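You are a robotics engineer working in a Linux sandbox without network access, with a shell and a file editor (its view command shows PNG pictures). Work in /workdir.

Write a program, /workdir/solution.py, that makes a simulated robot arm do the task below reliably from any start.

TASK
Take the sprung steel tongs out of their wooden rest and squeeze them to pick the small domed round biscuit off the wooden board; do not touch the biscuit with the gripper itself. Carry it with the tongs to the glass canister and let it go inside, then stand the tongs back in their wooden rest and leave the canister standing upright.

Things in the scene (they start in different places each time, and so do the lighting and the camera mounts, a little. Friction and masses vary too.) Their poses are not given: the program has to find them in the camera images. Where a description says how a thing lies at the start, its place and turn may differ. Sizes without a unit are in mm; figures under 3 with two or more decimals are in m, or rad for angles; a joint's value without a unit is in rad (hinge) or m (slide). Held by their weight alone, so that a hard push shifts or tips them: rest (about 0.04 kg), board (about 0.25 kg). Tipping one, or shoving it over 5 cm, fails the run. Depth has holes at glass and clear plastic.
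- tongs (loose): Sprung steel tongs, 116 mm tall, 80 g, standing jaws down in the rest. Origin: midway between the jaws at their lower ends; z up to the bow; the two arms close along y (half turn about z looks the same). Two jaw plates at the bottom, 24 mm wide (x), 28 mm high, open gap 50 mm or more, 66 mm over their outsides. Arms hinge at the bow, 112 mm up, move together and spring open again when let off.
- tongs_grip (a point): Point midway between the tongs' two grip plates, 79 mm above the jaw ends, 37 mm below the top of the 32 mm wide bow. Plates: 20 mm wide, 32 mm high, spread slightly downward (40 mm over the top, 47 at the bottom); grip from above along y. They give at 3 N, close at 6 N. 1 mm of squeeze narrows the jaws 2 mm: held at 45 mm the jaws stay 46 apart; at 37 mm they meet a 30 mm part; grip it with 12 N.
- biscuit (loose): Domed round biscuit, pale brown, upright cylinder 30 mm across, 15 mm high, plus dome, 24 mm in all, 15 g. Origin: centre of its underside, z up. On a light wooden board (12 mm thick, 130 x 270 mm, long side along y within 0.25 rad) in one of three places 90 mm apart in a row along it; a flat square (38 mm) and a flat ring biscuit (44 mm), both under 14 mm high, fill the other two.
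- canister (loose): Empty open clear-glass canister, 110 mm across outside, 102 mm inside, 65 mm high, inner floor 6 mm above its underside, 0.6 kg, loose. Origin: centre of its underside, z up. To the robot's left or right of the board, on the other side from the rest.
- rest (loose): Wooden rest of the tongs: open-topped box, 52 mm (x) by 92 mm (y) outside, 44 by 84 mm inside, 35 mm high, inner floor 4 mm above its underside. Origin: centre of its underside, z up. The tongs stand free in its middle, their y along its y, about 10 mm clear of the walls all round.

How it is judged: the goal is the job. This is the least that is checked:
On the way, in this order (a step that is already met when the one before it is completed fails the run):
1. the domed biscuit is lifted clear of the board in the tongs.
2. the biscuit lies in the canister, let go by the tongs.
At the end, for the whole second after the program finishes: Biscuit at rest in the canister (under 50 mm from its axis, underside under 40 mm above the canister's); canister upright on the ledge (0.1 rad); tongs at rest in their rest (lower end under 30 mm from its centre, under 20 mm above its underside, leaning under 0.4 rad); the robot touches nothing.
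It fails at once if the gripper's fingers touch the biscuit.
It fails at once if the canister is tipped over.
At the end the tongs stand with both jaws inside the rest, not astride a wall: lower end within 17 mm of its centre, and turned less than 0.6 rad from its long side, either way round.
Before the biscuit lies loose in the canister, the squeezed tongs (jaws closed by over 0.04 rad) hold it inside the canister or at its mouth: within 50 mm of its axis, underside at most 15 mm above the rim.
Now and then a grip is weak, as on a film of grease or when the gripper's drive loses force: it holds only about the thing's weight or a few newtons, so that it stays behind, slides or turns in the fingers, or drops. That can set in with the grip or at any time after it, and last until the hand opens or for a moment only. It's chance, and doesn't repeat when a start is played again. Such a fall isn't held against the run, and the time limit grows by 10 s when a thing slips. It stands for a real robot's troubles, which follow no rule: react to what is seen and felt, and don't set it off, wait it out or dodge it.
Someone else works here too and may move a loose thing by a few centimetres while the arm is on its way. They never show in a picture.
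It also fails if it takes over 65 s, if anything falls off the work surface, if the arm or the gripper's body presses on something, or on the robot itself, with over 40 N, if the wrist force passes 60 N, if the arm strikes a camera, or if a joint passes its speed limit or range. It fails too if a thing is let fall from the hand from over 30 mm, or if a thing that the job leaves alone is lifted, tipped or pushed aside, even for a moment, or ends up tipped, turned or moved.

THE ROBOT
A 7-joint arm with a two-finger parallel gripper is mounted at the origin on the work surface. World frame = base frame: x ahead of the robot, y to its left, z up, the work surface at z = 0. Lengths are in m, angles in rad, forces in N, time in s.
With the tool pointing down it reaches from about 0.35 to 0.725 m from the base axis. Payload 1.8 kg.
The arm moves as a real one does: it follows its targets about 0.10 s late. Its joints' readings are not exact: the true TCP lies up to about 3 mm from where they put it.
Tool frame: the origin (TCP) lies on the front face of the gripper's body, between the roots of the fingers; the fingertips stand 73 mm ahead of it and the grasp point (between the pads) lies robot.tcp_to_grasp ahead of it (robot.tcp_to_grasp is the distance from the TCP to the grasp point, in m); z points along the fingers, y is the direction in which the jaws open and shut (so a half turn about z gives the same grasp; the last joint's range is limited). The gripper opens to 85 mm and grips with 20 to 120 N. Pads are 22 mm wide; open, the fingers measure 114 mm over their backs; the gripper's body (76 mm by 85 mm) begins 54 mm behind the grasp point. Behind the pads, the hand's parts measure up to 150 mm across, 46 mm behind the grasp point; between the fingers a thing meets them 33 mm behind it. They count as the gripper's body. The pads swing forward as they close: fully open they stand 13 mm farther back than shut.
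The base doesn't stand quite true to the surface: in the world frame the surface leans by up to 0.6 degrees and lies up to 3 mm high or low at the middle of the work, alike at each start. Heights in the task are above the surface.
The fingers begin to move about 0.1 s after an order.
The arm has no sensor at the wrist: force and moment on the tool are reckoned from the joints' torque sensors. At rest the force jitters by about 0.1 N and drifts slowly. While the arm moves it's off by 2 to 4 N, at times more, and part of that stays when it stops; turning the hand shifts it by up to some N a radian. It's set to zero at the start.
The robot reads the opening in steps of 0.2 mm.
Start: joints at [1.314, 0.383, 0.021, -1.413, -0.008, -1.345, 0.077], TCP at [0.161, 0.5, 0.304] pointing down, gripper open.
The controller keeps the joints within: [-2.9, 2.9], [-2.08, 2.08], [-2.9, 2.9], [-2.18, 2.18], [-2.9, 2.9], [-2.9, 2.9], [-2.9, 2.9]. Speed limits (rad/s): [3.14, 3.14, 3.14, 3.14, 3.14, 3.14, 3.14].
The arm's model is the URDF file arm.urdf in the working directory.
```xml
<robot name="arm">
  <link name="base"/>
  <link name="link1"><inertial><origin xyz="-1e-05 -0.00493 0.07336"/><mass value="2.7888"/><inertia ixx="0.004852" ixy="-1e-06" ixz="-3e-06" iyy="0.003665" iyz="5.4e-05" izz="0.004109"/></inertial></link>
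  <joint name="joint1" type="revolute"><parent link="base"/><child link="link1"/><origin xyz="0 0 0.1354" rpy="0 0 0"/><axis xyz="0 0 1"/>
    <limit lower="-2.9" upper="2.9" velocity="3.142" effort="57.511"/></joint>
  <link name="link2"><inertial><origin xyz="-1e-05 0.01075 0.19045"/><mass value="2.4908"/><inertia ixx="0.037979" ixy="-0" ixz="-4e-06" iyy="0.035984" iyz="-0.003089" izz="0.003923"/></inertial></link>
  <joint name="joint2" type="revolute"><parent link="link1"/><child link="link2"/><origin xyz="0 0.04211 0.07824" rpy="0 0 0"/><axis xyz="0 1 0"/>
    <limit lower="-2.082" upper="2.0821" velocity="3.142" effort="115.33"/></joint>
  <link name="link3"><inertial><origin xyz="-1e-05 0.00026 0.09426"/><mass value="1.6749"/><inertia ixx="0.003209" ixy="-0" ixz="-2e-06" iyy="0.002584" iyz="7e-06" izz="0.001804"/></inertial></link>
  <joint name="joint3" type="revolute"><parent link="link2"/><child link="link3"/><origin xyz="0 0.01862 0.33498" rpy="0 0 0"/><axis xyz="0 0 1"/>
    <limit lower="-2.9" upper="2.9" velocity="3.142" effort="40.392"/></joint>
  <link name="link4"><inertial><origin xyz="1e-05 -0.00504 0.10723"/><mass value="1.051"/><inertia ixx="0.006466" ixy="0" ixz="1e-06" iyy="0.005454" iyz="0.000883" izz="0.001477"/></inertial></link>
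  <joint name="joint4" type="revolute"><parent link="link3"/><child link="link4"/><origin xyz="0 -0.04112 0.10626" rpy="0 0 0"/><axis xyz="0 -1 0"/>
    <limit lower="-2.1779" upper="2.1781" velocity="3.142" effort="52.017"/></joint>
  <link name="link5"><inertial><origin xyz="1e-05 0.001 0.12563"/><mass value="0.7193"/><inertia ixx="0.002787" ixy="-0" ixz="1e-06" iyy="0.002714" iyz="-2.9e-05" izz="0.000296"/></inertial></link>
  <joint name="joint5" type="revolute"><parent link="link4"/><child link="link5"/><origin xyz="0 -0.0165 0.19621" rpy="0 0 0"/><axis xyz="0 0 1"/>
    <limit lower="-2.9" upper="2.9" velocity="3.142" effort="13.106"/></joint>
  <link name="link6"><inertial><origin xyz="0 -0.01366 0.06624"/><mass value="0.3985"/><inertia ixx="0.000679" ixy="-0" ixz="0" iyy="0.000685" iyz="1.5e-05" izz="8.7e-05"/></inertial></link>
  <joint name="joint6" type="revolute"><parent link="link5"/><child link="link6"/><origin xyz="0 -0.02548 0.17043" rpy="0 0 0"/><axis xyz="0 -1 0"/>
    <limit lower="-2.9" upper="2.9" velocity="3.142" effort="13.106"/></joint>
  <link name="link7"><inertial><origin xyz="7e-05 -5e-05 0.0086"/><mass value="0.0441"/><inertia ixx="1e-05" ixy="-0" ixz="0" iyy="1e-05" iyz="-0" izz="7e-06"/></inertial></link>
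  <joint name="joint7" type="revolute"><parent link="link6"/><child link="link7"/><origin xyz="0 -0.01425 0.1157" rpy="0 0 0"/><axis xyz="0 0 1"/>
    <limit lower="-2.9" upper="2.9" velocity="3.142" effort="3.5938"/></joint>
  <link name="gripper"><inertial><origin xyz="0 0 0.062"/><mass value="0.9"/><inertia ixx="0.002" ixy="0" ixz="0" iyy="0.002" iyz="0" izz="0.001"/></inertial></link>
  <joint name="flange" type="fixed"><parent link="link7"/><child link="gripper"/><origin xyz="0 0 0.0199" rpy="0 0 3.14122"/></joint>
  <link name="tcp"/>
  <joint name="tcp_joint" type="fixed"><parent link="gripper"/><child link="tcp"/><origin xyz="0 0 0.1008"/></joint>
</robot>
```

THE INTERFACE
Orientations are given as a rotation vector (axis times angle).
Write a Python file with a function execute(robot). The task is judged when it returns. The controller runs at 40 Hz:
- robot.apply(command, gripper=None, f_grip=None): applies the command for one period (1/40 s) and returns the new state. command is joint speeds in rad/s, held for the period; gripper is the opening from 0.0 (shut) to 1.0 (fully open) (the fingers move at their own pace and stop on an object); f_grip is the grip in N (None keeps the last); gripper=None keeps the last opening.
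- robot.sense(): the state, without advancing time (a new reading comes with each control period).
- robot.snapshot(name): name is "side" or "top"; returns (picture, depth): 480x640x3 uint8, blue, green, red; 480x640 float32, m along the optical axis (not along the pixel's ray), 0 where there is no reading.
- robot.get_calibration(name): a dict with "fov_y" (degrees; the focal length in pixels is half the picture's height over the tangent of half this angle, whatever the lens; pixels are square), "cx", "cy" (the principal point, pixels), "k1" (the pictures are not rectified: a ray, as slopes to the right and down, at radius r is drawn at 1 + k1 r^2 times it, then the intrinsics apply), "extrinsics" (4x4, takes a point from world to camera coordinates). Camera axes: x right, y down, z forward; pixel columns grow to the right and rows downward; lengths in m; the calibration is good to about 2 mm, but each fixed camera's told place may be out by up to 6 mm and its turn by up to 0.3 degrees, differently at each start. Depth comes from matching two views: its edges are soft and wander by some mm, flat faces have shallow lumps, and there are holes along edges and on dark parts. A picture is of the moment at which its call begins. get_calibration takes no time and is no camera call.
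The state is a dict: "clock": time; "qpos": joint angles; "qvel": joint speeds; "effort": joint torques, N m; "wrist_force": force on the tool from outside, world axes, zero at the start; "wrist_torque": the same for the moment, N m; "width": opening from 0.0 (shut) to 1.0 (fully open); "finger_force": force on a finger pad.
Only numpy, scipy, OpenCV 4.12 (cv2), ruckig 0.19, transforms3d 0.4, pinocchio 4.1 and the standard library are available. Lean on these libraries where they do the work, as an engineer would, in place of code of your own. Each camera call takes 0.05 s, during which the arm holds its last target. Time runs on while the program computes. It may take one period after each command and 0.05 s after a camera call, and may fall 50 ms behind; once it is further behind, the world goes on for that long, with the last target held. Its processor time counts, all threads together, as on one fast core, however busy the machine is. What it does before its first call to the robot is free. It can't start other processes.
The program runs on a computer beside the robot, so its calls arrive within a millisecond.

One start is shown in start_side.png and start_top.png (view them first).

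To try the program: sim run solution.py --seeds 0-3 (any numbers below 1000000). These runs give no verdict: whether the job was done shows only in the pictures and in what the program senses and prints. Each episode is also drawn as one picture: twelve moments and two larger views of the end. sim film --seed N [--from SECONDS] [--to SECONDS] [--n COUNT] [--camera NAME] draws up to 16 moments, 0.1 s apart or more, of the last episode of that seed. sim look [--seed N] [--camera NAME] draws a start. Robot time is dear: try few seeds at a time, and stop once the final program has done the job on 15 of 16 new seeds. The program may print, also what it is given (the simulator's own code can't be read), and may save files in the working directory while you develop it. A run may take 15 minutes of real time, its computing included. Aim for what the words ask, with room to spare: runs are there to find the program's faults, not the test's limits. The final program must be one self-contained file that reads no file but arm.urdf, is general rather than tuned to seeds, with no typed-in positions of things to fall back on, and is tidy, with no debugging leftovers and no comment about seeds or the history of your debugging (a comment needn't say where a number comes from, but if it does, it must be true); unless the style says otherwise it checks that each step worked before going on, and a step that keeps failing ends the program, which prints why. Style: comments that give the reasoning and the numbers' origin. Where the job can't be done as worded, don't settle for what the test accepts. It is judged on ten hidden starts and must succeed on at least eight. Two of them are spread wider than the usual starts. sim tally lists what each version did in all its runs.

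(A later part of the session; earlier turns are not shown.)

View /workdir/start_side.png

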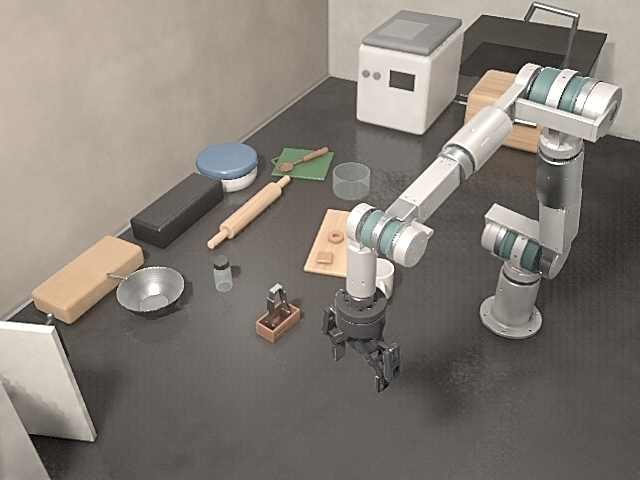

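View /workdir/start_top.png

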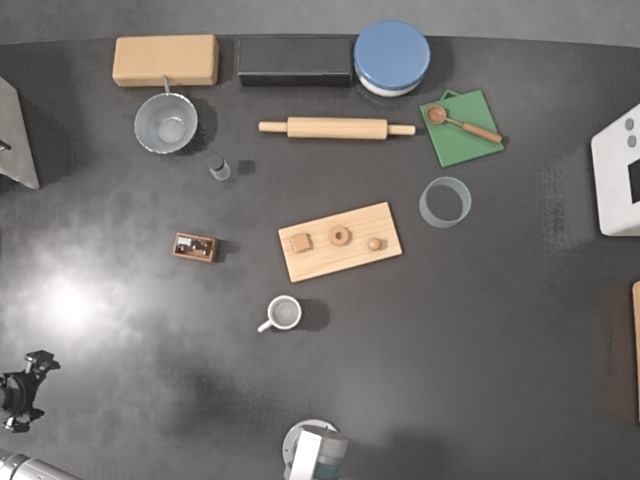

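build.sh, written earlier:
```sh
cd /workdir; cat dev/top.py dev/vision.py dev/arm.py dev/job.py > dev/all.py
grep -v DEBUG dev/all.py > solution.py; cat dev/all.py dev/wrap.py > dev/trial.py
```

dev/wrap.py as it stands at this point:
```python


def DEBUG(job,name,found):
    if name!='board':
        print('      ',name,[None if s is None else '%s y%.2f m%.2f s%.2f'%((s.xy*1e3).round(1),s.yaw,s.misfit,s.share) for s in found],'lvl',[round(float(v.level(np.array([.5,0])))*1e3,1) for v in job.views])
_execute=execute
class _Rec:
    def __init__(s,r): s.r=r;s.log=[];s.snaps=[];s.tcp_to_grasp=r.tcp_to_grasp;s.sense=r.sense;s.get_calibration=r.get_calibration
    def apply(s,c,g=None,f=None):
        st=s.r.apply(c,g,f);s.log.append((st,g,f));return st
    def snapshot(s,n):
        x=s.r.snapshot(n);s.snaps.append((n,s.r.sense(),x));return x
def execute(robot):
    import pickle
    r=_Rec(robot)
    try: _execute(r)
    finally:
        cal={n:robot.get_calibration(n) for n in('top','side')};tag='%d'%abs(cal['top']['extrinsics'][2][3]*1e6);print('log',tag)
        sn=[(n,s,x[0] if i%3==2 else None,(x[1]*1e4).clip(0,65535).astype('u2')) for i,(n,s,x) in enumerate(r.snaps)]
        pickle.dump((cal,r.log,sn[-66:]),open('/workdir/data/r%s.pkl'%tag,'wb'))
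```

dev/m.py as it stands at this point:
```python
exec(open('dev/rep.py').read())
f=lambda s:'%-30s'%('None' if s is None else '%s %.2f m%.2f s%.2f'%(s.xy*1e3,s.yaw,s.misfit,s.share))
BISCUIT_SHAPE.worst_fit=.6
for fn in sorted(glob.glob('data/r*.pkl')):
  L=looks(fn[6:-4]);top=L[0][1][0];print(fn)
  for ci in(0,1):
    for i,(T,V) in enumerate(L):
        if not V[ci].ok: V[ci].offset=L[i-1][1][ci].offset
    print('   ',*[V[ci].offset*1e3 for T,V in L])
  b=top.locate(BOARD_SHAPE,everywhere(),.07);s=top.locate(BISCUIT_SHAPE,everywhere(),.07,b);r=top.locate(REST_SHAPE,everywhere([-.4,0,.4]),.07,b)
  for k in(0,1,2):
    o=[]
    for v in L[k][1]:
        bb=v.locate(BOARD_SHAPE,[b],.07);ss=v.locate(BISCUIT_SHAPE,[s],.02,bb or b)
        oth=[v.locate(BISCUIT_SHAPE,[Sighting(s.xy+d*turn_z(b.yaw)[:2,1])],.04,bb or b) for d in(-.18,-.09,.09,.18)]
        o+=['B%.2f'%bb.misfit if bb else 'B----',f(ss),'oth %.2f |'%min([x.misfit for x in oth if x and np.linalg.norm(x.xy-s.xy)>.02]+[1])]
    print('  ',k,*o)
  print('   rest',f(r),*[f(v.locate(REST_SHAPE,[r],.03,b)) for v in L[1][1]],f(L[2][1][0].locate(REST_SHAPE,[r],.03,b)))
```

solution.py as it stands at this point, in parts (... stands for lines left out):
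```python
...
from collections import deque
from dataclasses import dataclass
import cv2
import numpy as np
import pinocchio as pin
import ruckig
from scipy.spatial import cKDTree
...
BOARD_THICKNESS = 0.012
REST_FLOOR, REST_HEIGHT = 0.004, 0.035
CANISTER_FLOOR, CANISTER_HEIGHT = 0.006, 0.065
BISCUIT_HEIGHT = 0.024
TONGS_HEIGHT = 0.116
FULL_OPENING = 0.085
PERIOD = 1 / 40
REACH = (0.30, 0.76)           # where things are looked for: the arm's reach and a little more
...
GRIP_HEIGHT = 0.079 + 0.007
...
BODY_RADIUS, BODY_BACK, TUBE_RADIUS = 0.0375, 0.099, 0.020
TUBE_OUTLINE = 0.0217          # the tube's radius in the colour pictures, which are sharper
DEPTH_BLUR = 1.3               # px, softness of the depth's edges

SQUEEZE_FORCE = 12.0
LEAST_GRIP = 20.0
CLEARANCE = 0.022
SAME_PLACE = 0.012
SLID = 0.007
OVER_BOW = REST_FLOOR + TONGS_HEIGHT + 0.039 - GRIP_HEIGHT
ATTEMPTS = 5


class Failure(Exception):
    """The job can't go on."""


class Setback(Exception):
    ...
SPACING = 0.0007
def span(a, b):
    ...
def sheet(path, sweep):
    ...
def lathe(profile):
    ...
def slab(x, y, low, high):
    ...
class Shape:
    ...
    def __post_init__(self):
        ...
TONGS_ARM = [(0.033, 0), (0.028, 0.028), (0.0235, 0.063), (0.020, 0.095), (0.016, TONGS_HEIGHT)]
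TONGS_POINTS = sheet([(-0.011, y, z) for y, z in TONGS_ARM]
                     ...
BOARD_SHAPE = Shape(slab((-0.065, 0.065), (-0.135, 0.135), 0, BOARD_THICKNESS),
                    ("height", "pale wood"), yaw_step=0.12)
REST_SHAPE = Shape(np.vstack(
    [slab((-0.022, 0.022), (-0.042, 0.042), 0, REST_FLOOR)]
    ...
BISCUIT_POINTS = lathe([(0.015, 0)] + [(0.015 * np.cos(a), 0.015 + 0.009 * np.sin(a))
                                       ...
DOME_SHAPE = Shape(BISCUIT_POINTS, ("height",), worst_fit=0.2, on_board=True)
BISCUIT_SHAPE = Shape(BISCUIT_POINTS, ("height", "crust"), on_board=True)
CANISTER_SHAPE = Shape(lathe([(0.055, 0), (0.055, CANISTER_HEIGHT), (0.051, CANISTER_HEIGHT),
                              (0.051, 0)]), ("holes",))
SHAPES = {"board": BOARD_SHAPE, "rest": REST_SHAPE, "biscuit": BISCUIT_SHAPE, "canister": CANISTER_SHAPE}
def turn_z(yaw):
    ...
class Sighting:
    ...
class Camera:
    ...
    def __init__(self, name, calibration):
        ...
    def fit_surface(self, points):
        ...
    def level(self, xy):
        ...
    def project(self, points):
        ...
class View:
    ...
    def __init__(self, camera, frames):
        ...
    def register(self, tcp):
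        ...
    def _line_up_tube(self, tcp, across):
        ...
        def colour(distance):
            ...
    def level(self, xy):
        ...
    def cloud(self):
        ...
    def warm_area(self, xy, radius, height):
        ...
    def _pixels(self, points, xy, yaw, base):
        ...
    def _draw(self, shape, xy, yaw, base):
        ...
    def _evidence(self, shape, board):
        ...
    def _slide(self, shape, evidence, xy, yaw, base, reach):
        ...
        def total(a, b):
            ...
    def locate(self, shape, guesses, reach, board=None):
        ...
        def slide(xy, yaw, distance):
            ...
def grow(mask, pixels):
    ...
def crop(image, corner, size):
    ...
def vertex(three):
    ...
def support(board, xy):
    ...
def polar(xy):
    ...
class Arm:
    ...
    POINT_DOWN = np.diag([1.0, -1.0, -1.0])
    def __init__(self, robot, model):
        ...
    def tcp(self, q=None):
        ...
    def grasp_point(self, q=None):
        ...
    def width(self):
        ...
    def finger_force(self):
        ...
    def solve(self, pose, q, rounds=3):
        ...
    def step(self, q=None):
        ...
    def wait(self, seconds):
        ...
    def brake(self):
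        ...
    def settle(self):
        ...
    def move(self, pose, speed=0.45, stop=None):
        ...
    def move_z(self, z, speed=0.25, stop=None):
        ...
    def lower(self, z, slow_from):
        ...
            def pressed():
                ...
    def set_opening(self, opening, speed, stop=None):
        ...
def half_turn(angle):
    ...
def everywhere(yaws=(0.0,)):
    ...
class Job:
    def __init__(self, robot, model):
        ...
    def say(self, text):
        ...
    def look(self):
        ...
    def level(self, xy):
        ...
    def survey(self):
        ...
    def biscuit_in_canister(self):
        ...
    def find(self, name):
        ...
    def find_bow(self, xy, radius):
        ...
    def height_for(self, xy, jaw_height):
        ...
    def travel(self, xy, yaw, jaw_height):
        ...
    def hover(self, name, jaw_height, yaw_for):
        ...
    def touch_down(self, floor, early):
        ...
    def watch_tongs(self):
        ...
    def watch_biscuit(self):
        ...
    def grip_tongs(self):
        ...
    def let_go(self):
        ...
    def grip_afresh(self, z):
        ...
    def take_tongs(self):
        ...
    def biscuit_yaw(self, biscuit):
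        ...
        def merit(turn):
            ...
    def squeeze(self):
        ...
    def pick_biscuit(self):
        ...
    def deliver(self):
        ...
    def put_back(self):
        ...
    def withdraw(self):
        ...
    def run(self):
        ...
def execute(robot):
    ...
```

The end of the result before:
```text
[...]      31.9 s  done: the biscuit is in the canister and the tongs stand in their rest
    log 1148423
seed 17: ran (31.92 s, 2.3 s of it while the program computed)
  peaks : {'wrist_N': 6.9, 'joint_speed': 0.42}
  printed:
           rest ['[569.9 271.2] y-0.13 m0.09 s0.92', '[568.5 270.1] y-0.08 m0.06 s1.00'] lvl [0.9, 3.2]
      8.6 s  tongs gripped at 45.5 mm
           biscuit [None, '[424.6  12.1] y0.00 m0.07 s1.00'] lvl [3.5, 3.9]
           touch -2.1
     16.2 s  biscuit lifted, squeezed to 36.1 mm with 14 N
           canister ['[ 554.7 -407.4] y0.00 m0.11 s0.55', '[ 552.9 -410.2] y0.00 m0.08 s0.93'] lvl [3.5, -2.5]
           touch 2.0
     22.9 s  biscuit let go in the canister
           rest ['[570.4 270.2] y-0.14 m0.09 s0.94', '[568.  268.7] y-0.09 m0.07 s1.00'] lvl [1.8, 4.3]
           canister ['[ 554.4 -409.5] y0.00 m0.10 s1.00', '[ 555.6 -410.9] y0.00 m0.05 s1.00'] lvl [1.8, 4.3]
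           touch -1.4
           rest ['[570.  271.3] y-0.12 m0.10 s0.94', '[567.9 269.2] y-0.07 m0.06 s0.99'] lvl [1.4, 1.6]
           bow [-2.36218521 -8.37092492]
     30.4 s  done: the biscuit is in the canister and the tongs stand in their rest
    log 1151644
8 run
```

```bash
cd /workdir; python - <<'E'
s=open('dev/wrap.py').read()
s=s.replace("        st=s.r.apply(c,g,f);","""        now=s.r.sense()
        if s.plan:
            after,delay,width=s.plan
            if s.t0 is None and now['finger_force']>after: s.t0=now['clock']
            if s.t0 is not None and now['clock']>s.t0+delay:
                if g*85>=width or now['clock']>s.t0+delay+1.5: s.plan=None
                else: g=width/85
        st=s.r.apply(c,g,f);""")
s=s.replace("s.log=[];","s.log=[];s.t0=None;s.plan=PLAN.get('%d'%abs(r.get_calibration('top')['extrinsics'][2][3]*1e6));")
s=s.replace("_execute=execute","_execute=execute\nPLAN={}")
open('dev/wrap.py','w').write(s)
E
sh dev/build.sh
inj(){ cp dev/trial.py dev/inject.py; echo "PLAN=$1" >> dev/inject.py; }
inj "{'1150422':(2.5,.75,50),'1147192':(2.5,1.8,50),'1161516':(2.5,3.3,50),'1160098':(9,1.7,50),'1151644':(9,1.7,42),'1150490':(2.5,2.2,50)}"
sed -i 's/^ATTEMPTS = 5/ATTEMPTS = 2/' dev/inject.py
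sim run dev/inject.py --seeds 4,6,11,15,17,8 | sed 's/(forces smoothed.*limit)//' | grep -v "lvl"
```

```text
seed 4: ran (42.48 s, 3.28 s of it while the program computed)
  peaks : {'wrist_N': 7.46, 'joint_speed': 0.31}
  printed:
      7.3 s  tongs gripped at 45.9 mm
      8.2 s  setback: the tongs have left the hand
     20.1 s  tongs gripped at 46.3 mm
           touch -3.7
     27.5 s  biscuit lifted, squeezed to 36.6 mm with 13 N
           touch 0.5
     33.9 s  biscuit let go in the canister
           touch -1.4
           bow [-7.48565931 -6.74463451]
     40.9 s  done: the biscuit is in the canister and the tongs stand in their rest
    log 1150422
seed 6: ran (21.52 s, 2.62 s of it while the program computed)
  peaks : {'wrist_N': 2.75, 'joint_speed': 0.67}
  printed:
      7.9 s  tongs gripped at 45.5 mm
      9.9 s  setback: the tongs have left the hand
    Stopped: the tongs are not in their rest
    log 1147192
seed 11: ran (21.82 s, 2.62 s of it while the program computed)
  peaks : {'wrist_N': 2.81, 'joint_speed': 0.64}
  printed:
      7.4 s  tongs gripped at 45.2 mm
     10.9 s  setback: the tongs have left the hand
    Stopped: the tongs are not in their rest
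    log 1161516
seed 15: ran (28.17 s, 2.84 s of it while the program computed)
  peaks : {'wrist_N': 6.63, 'joint_speed': 0.63}
  printed:
      7.4 s  tongs gripped at 45.5 mm
           touch -1.5
     15.4 s  biscuit lifted, squeezed to 36.1 mm with 14 N
     16.6 s  setback: the tongs have left the hand
    Stopped: the tongs are not in their rest
    log 1160098
seed 17: ran (30.08 s, 2.46 s of it while the program computed)
  peaks : {'wrist_N': 6.79, 'joint_speed': 0.42}
  printed:
      8.6 s  tongs gripped at 45.9 mm
           touch -1.8
     15.9 s  biscuit lifted, squeezed to 36.2 mm with 14 N
     17.3 s  setback: the biscuit has left the tongs
     28.6 s  setback: the biscuit is not where it was
    Stopped: 2 attempts failed; in the last, the biscuit is not where it was
    log 1151644
seed 8: ran (19.12 s, 2.4 s of it while the program computed)
  peaks : {'wrist_N': 2.68, 'joint_speed': 0.58}
  printed:
      6.8 s  tongs gripped at 45.5 mm
      9.2 s  setback: the tongs have left the hand
    Stopped: the tongs are not in their rest
    log 1150490
seed 4 drawn, picture: /workdir/pics/film_39_4.png
seed 6 drawn, picture: /workdir/pics/film_39_6.png
seed 8 drawn, picture: /workdir/pics/film_39_8.png
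seed 11 drawn, picture: /workdir/pics/film_39_11.png
seed 15 drawn, picture: /workdir/pics/film_39_15.png
seed 17 drawn, picture: /workdir/pics/film_39_17.png
6 run
```

```bash
cd /workdir; cat > dev/m.py <<'E'
exec(open('dev/rep.py').read())
rows=[]
for tag in('1150422','1147192','1161516','1160098','1151644','1150490'):
    L=looks(tag);k=[i for i,(T,V) in enumerate(L) if T.translation[0]<.2][1];row=[]
    for v,s in zip(L[k][1],(np.s_[150:310,130:480],np.s_[190:350,170:390])):
        H=cv2.applyColorMap(np.uint8(np.clip((v.height+.005)/.06,0,1)*255),cv2.COLORMAP_TURBO);H[~v.seen]=0
        row+=[cv2.resize(I[s],None,fx=1.9,fy=1.9) for I in (v.pic,H)]
    rows.append(np.hstack(row))
cv2.imwrite('pics/a.png',np.vstack(rows))
E
python dev/m.py; mkdir -p data/inj; for t in 1150422 1147192 1161516 1160098 1151644 1150490; do cp data/r$t.pkl data/ri$t.pkl; done
```

View /workdir/pics/a.png

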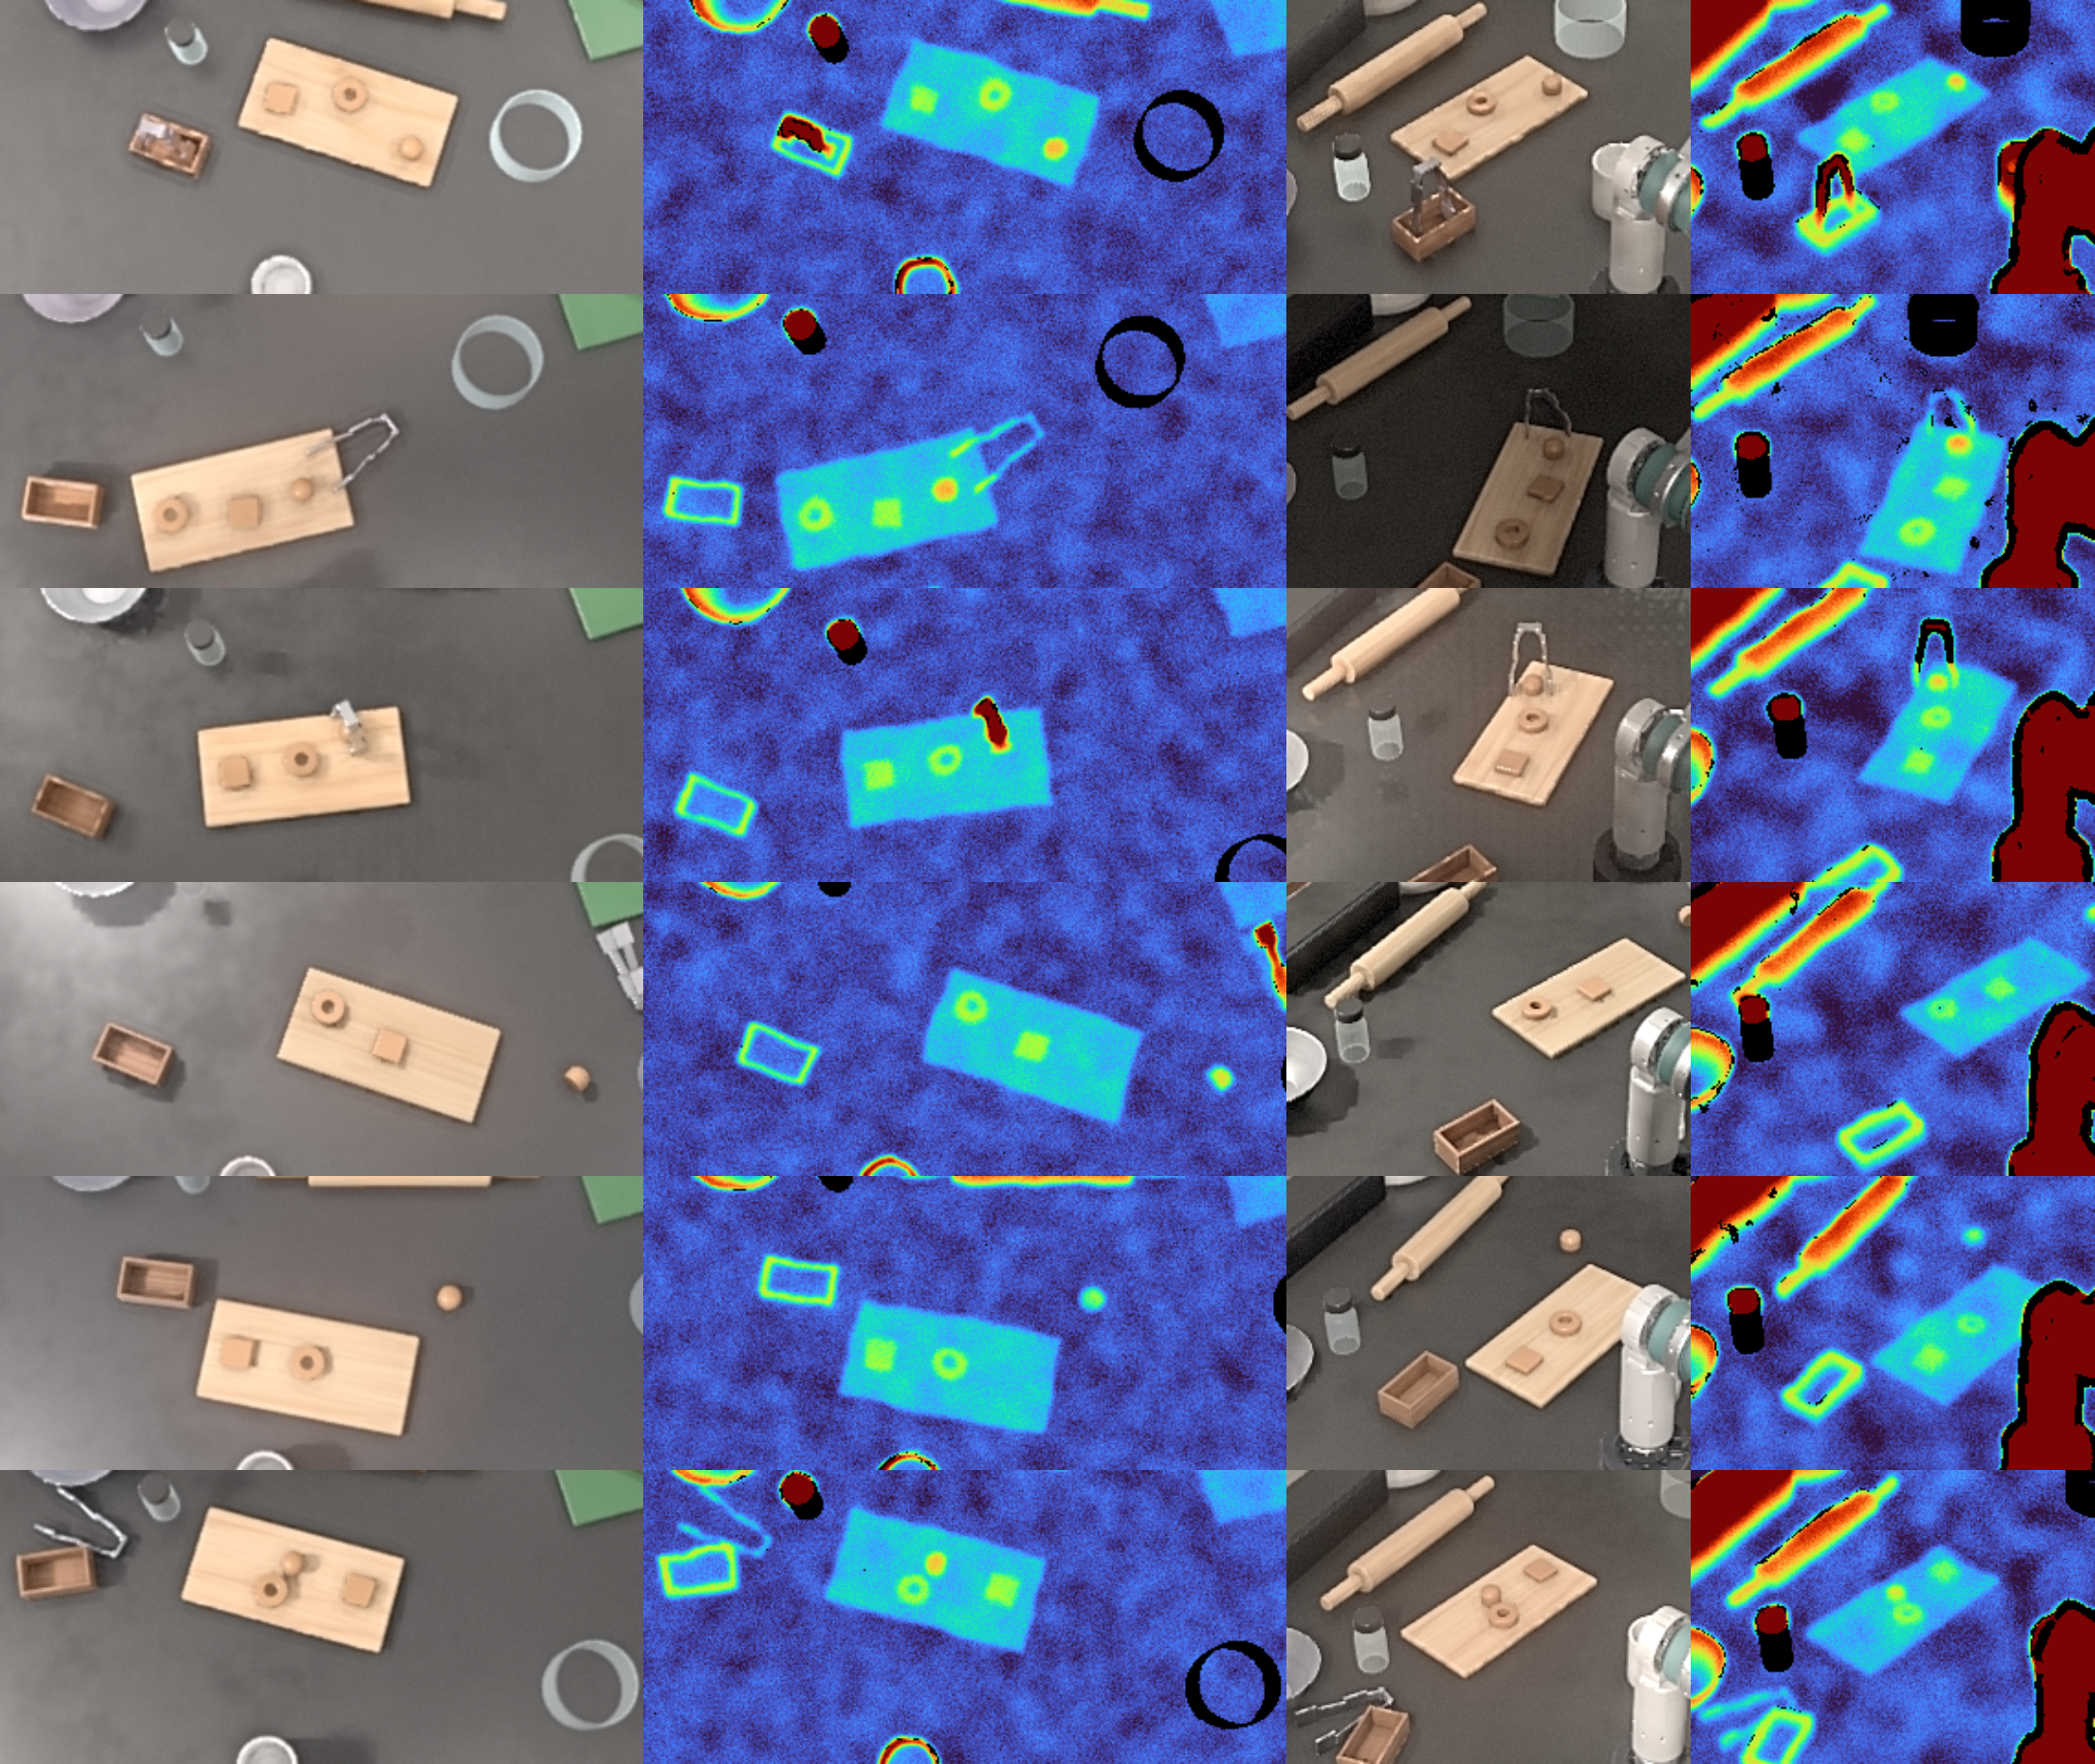

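```bash
cd /workdir; cat > dev/m.py <<'E'
exec(open('dev/rep.py').read())
for fn in sorted(glob.glob('data/r1*.pkl'))+['data/ri1150422.pkl']:
  L=looks(fn[6:-4]);k=[i for i,(T,V) in enumerate(L) if T.translation[0]<.2][-1 if 'ri' in fn else 0];top=L[k][1][0]
  b=top.locate(BOARD_SHAPE,everywhere(),.07);r=top.locate(REST_SHAPE,everywhere([-.4,0,.4]),.07,b);c=top.cloud();d=np.linalg.norm(c[:,:2]-r.xy,axis=1);o=[]
  for lo in(.098,.108):
    p=c[(d<.05)&(c[:,2]>lo)];o+=[len(p),(np.median(p[:,:2],0)-r.xy)@turn_z(r.yaw)[:2,:2]*1e3,round(np.median(p[:,2])*1e3)]
  m=(d>.06)&(np.hypot(c[:,0],c[:,1])<.75)&(c[:,0]>.25)&(abs(c[:,1])<.45)
  s=top.locate(DOME_SHAPE,everywhere(),.07,b);DOME_SHAPE.worst_fit=1
  oth=[top.locate(DOME_SHAPE,[g],.07,b) for g in everywhere()];oth=min((x for x in oth if x and np.linalg.norm(x.xy-s.xy)>.03),key=lambda x:x.misfit)
  print(fn,*o,'tallest other',round(c[m,2].max()*1e3),'dome %.2f other %.2f'%(s.misfit,oth.misfit),oth.xy*1e3)
E
python dev/m.py
```

```text
data/r1130594.pkl 69 [1.7 1.8] 113 40 [0.8 1.6] 117 tallest other 90 dome 0.05 other 0.26 [554.7  83.4]
data/r1143586.pkl 68 [1.6 1.1] 112 44 [1.4 1. ] 115 tallest other 87 dome 0.03 other 0.25 [490.4 -49.2]
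data/r1145122.pkl 68 [ 3.  -3.4] 112 44 [ 2.9 -4.1] 115 tallest other 89 dome 0.03 other 0.26 [426.1   7.1]
data/r1147192.pkl 70 [-3.4  0.6] 110 44 [-3.5  0.9] 115 tallest other 90 dome 0.03 other 0.23 [436.  126.6]
data/r1148423.pkl 75 [-0.4  2.1] 111 44 [-1.   1.5] 116 tallest other 88 dome 0.04 other 0.25 [545.4 169.4]
data/r1150318.pkl 59 [-0.8  0.4] 110 37 [-0.9  0.6] 114 tallest other 89 dome 0.06 other 0.24 [538.1   1.6]
data/r1150422.pkl 79 [ 2.4 -1.1] 112 58 [ 2.4 -0.7] 115 tallest other 88 dome 0.03 other 0.22 [593.7 106. ]
data/r1150490.pkl 56 [0.6 1.9] 112 33 [-0.5  1.1] 115 tallest other 89 dome 0.05 other 0.26 [560.2 -23.2]
data/r1151644.pkl 77 [-1.7 -1.9] 111 50 [-2.1 -1.4] 114 tallest other 88 dome 0.07 other 0.27 [470.1 164.6]
data/r1160098.pkl 73 [ 3.5 -1.5] 111 46 [ 3.5 -1.1] 114 tallest other 88 dome 0.02 other 0.22 [489.5 -30.7]
data/r1160753.pkl 73 [1.8 0.5] 113 52 [ 1.8 -0.9] 115 tallest other 87 dome 0.02 other 0.29 [649.1 168.6]
data/r1161516.pkl 60 [-1.3  1.9] 109 34 [-0.9  0.8] 115 tallest other 89 dome 0.05 other 0.28 [477.2 165.2]
data/r1164000.pkl 79 [-0.4  2. ] 112 52 [-2.   1.4] 116 tallest other 88 dome 0.03 other 0.28 [ 481.3 -199.1]
data/r1175669.pkl 65 [ 2.6 -4.8] 112 44 [ 2.7 -4.3] 115 tallest other 87 dome 0.02 other 0.23 [557.  186.5]
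data/ri1150422.pkl 84 [1.6 0.6] 112 59 [1.6 0.9] 115 tallest other 88 dome 0.05 other 0.19 [595.5 104.7]
```

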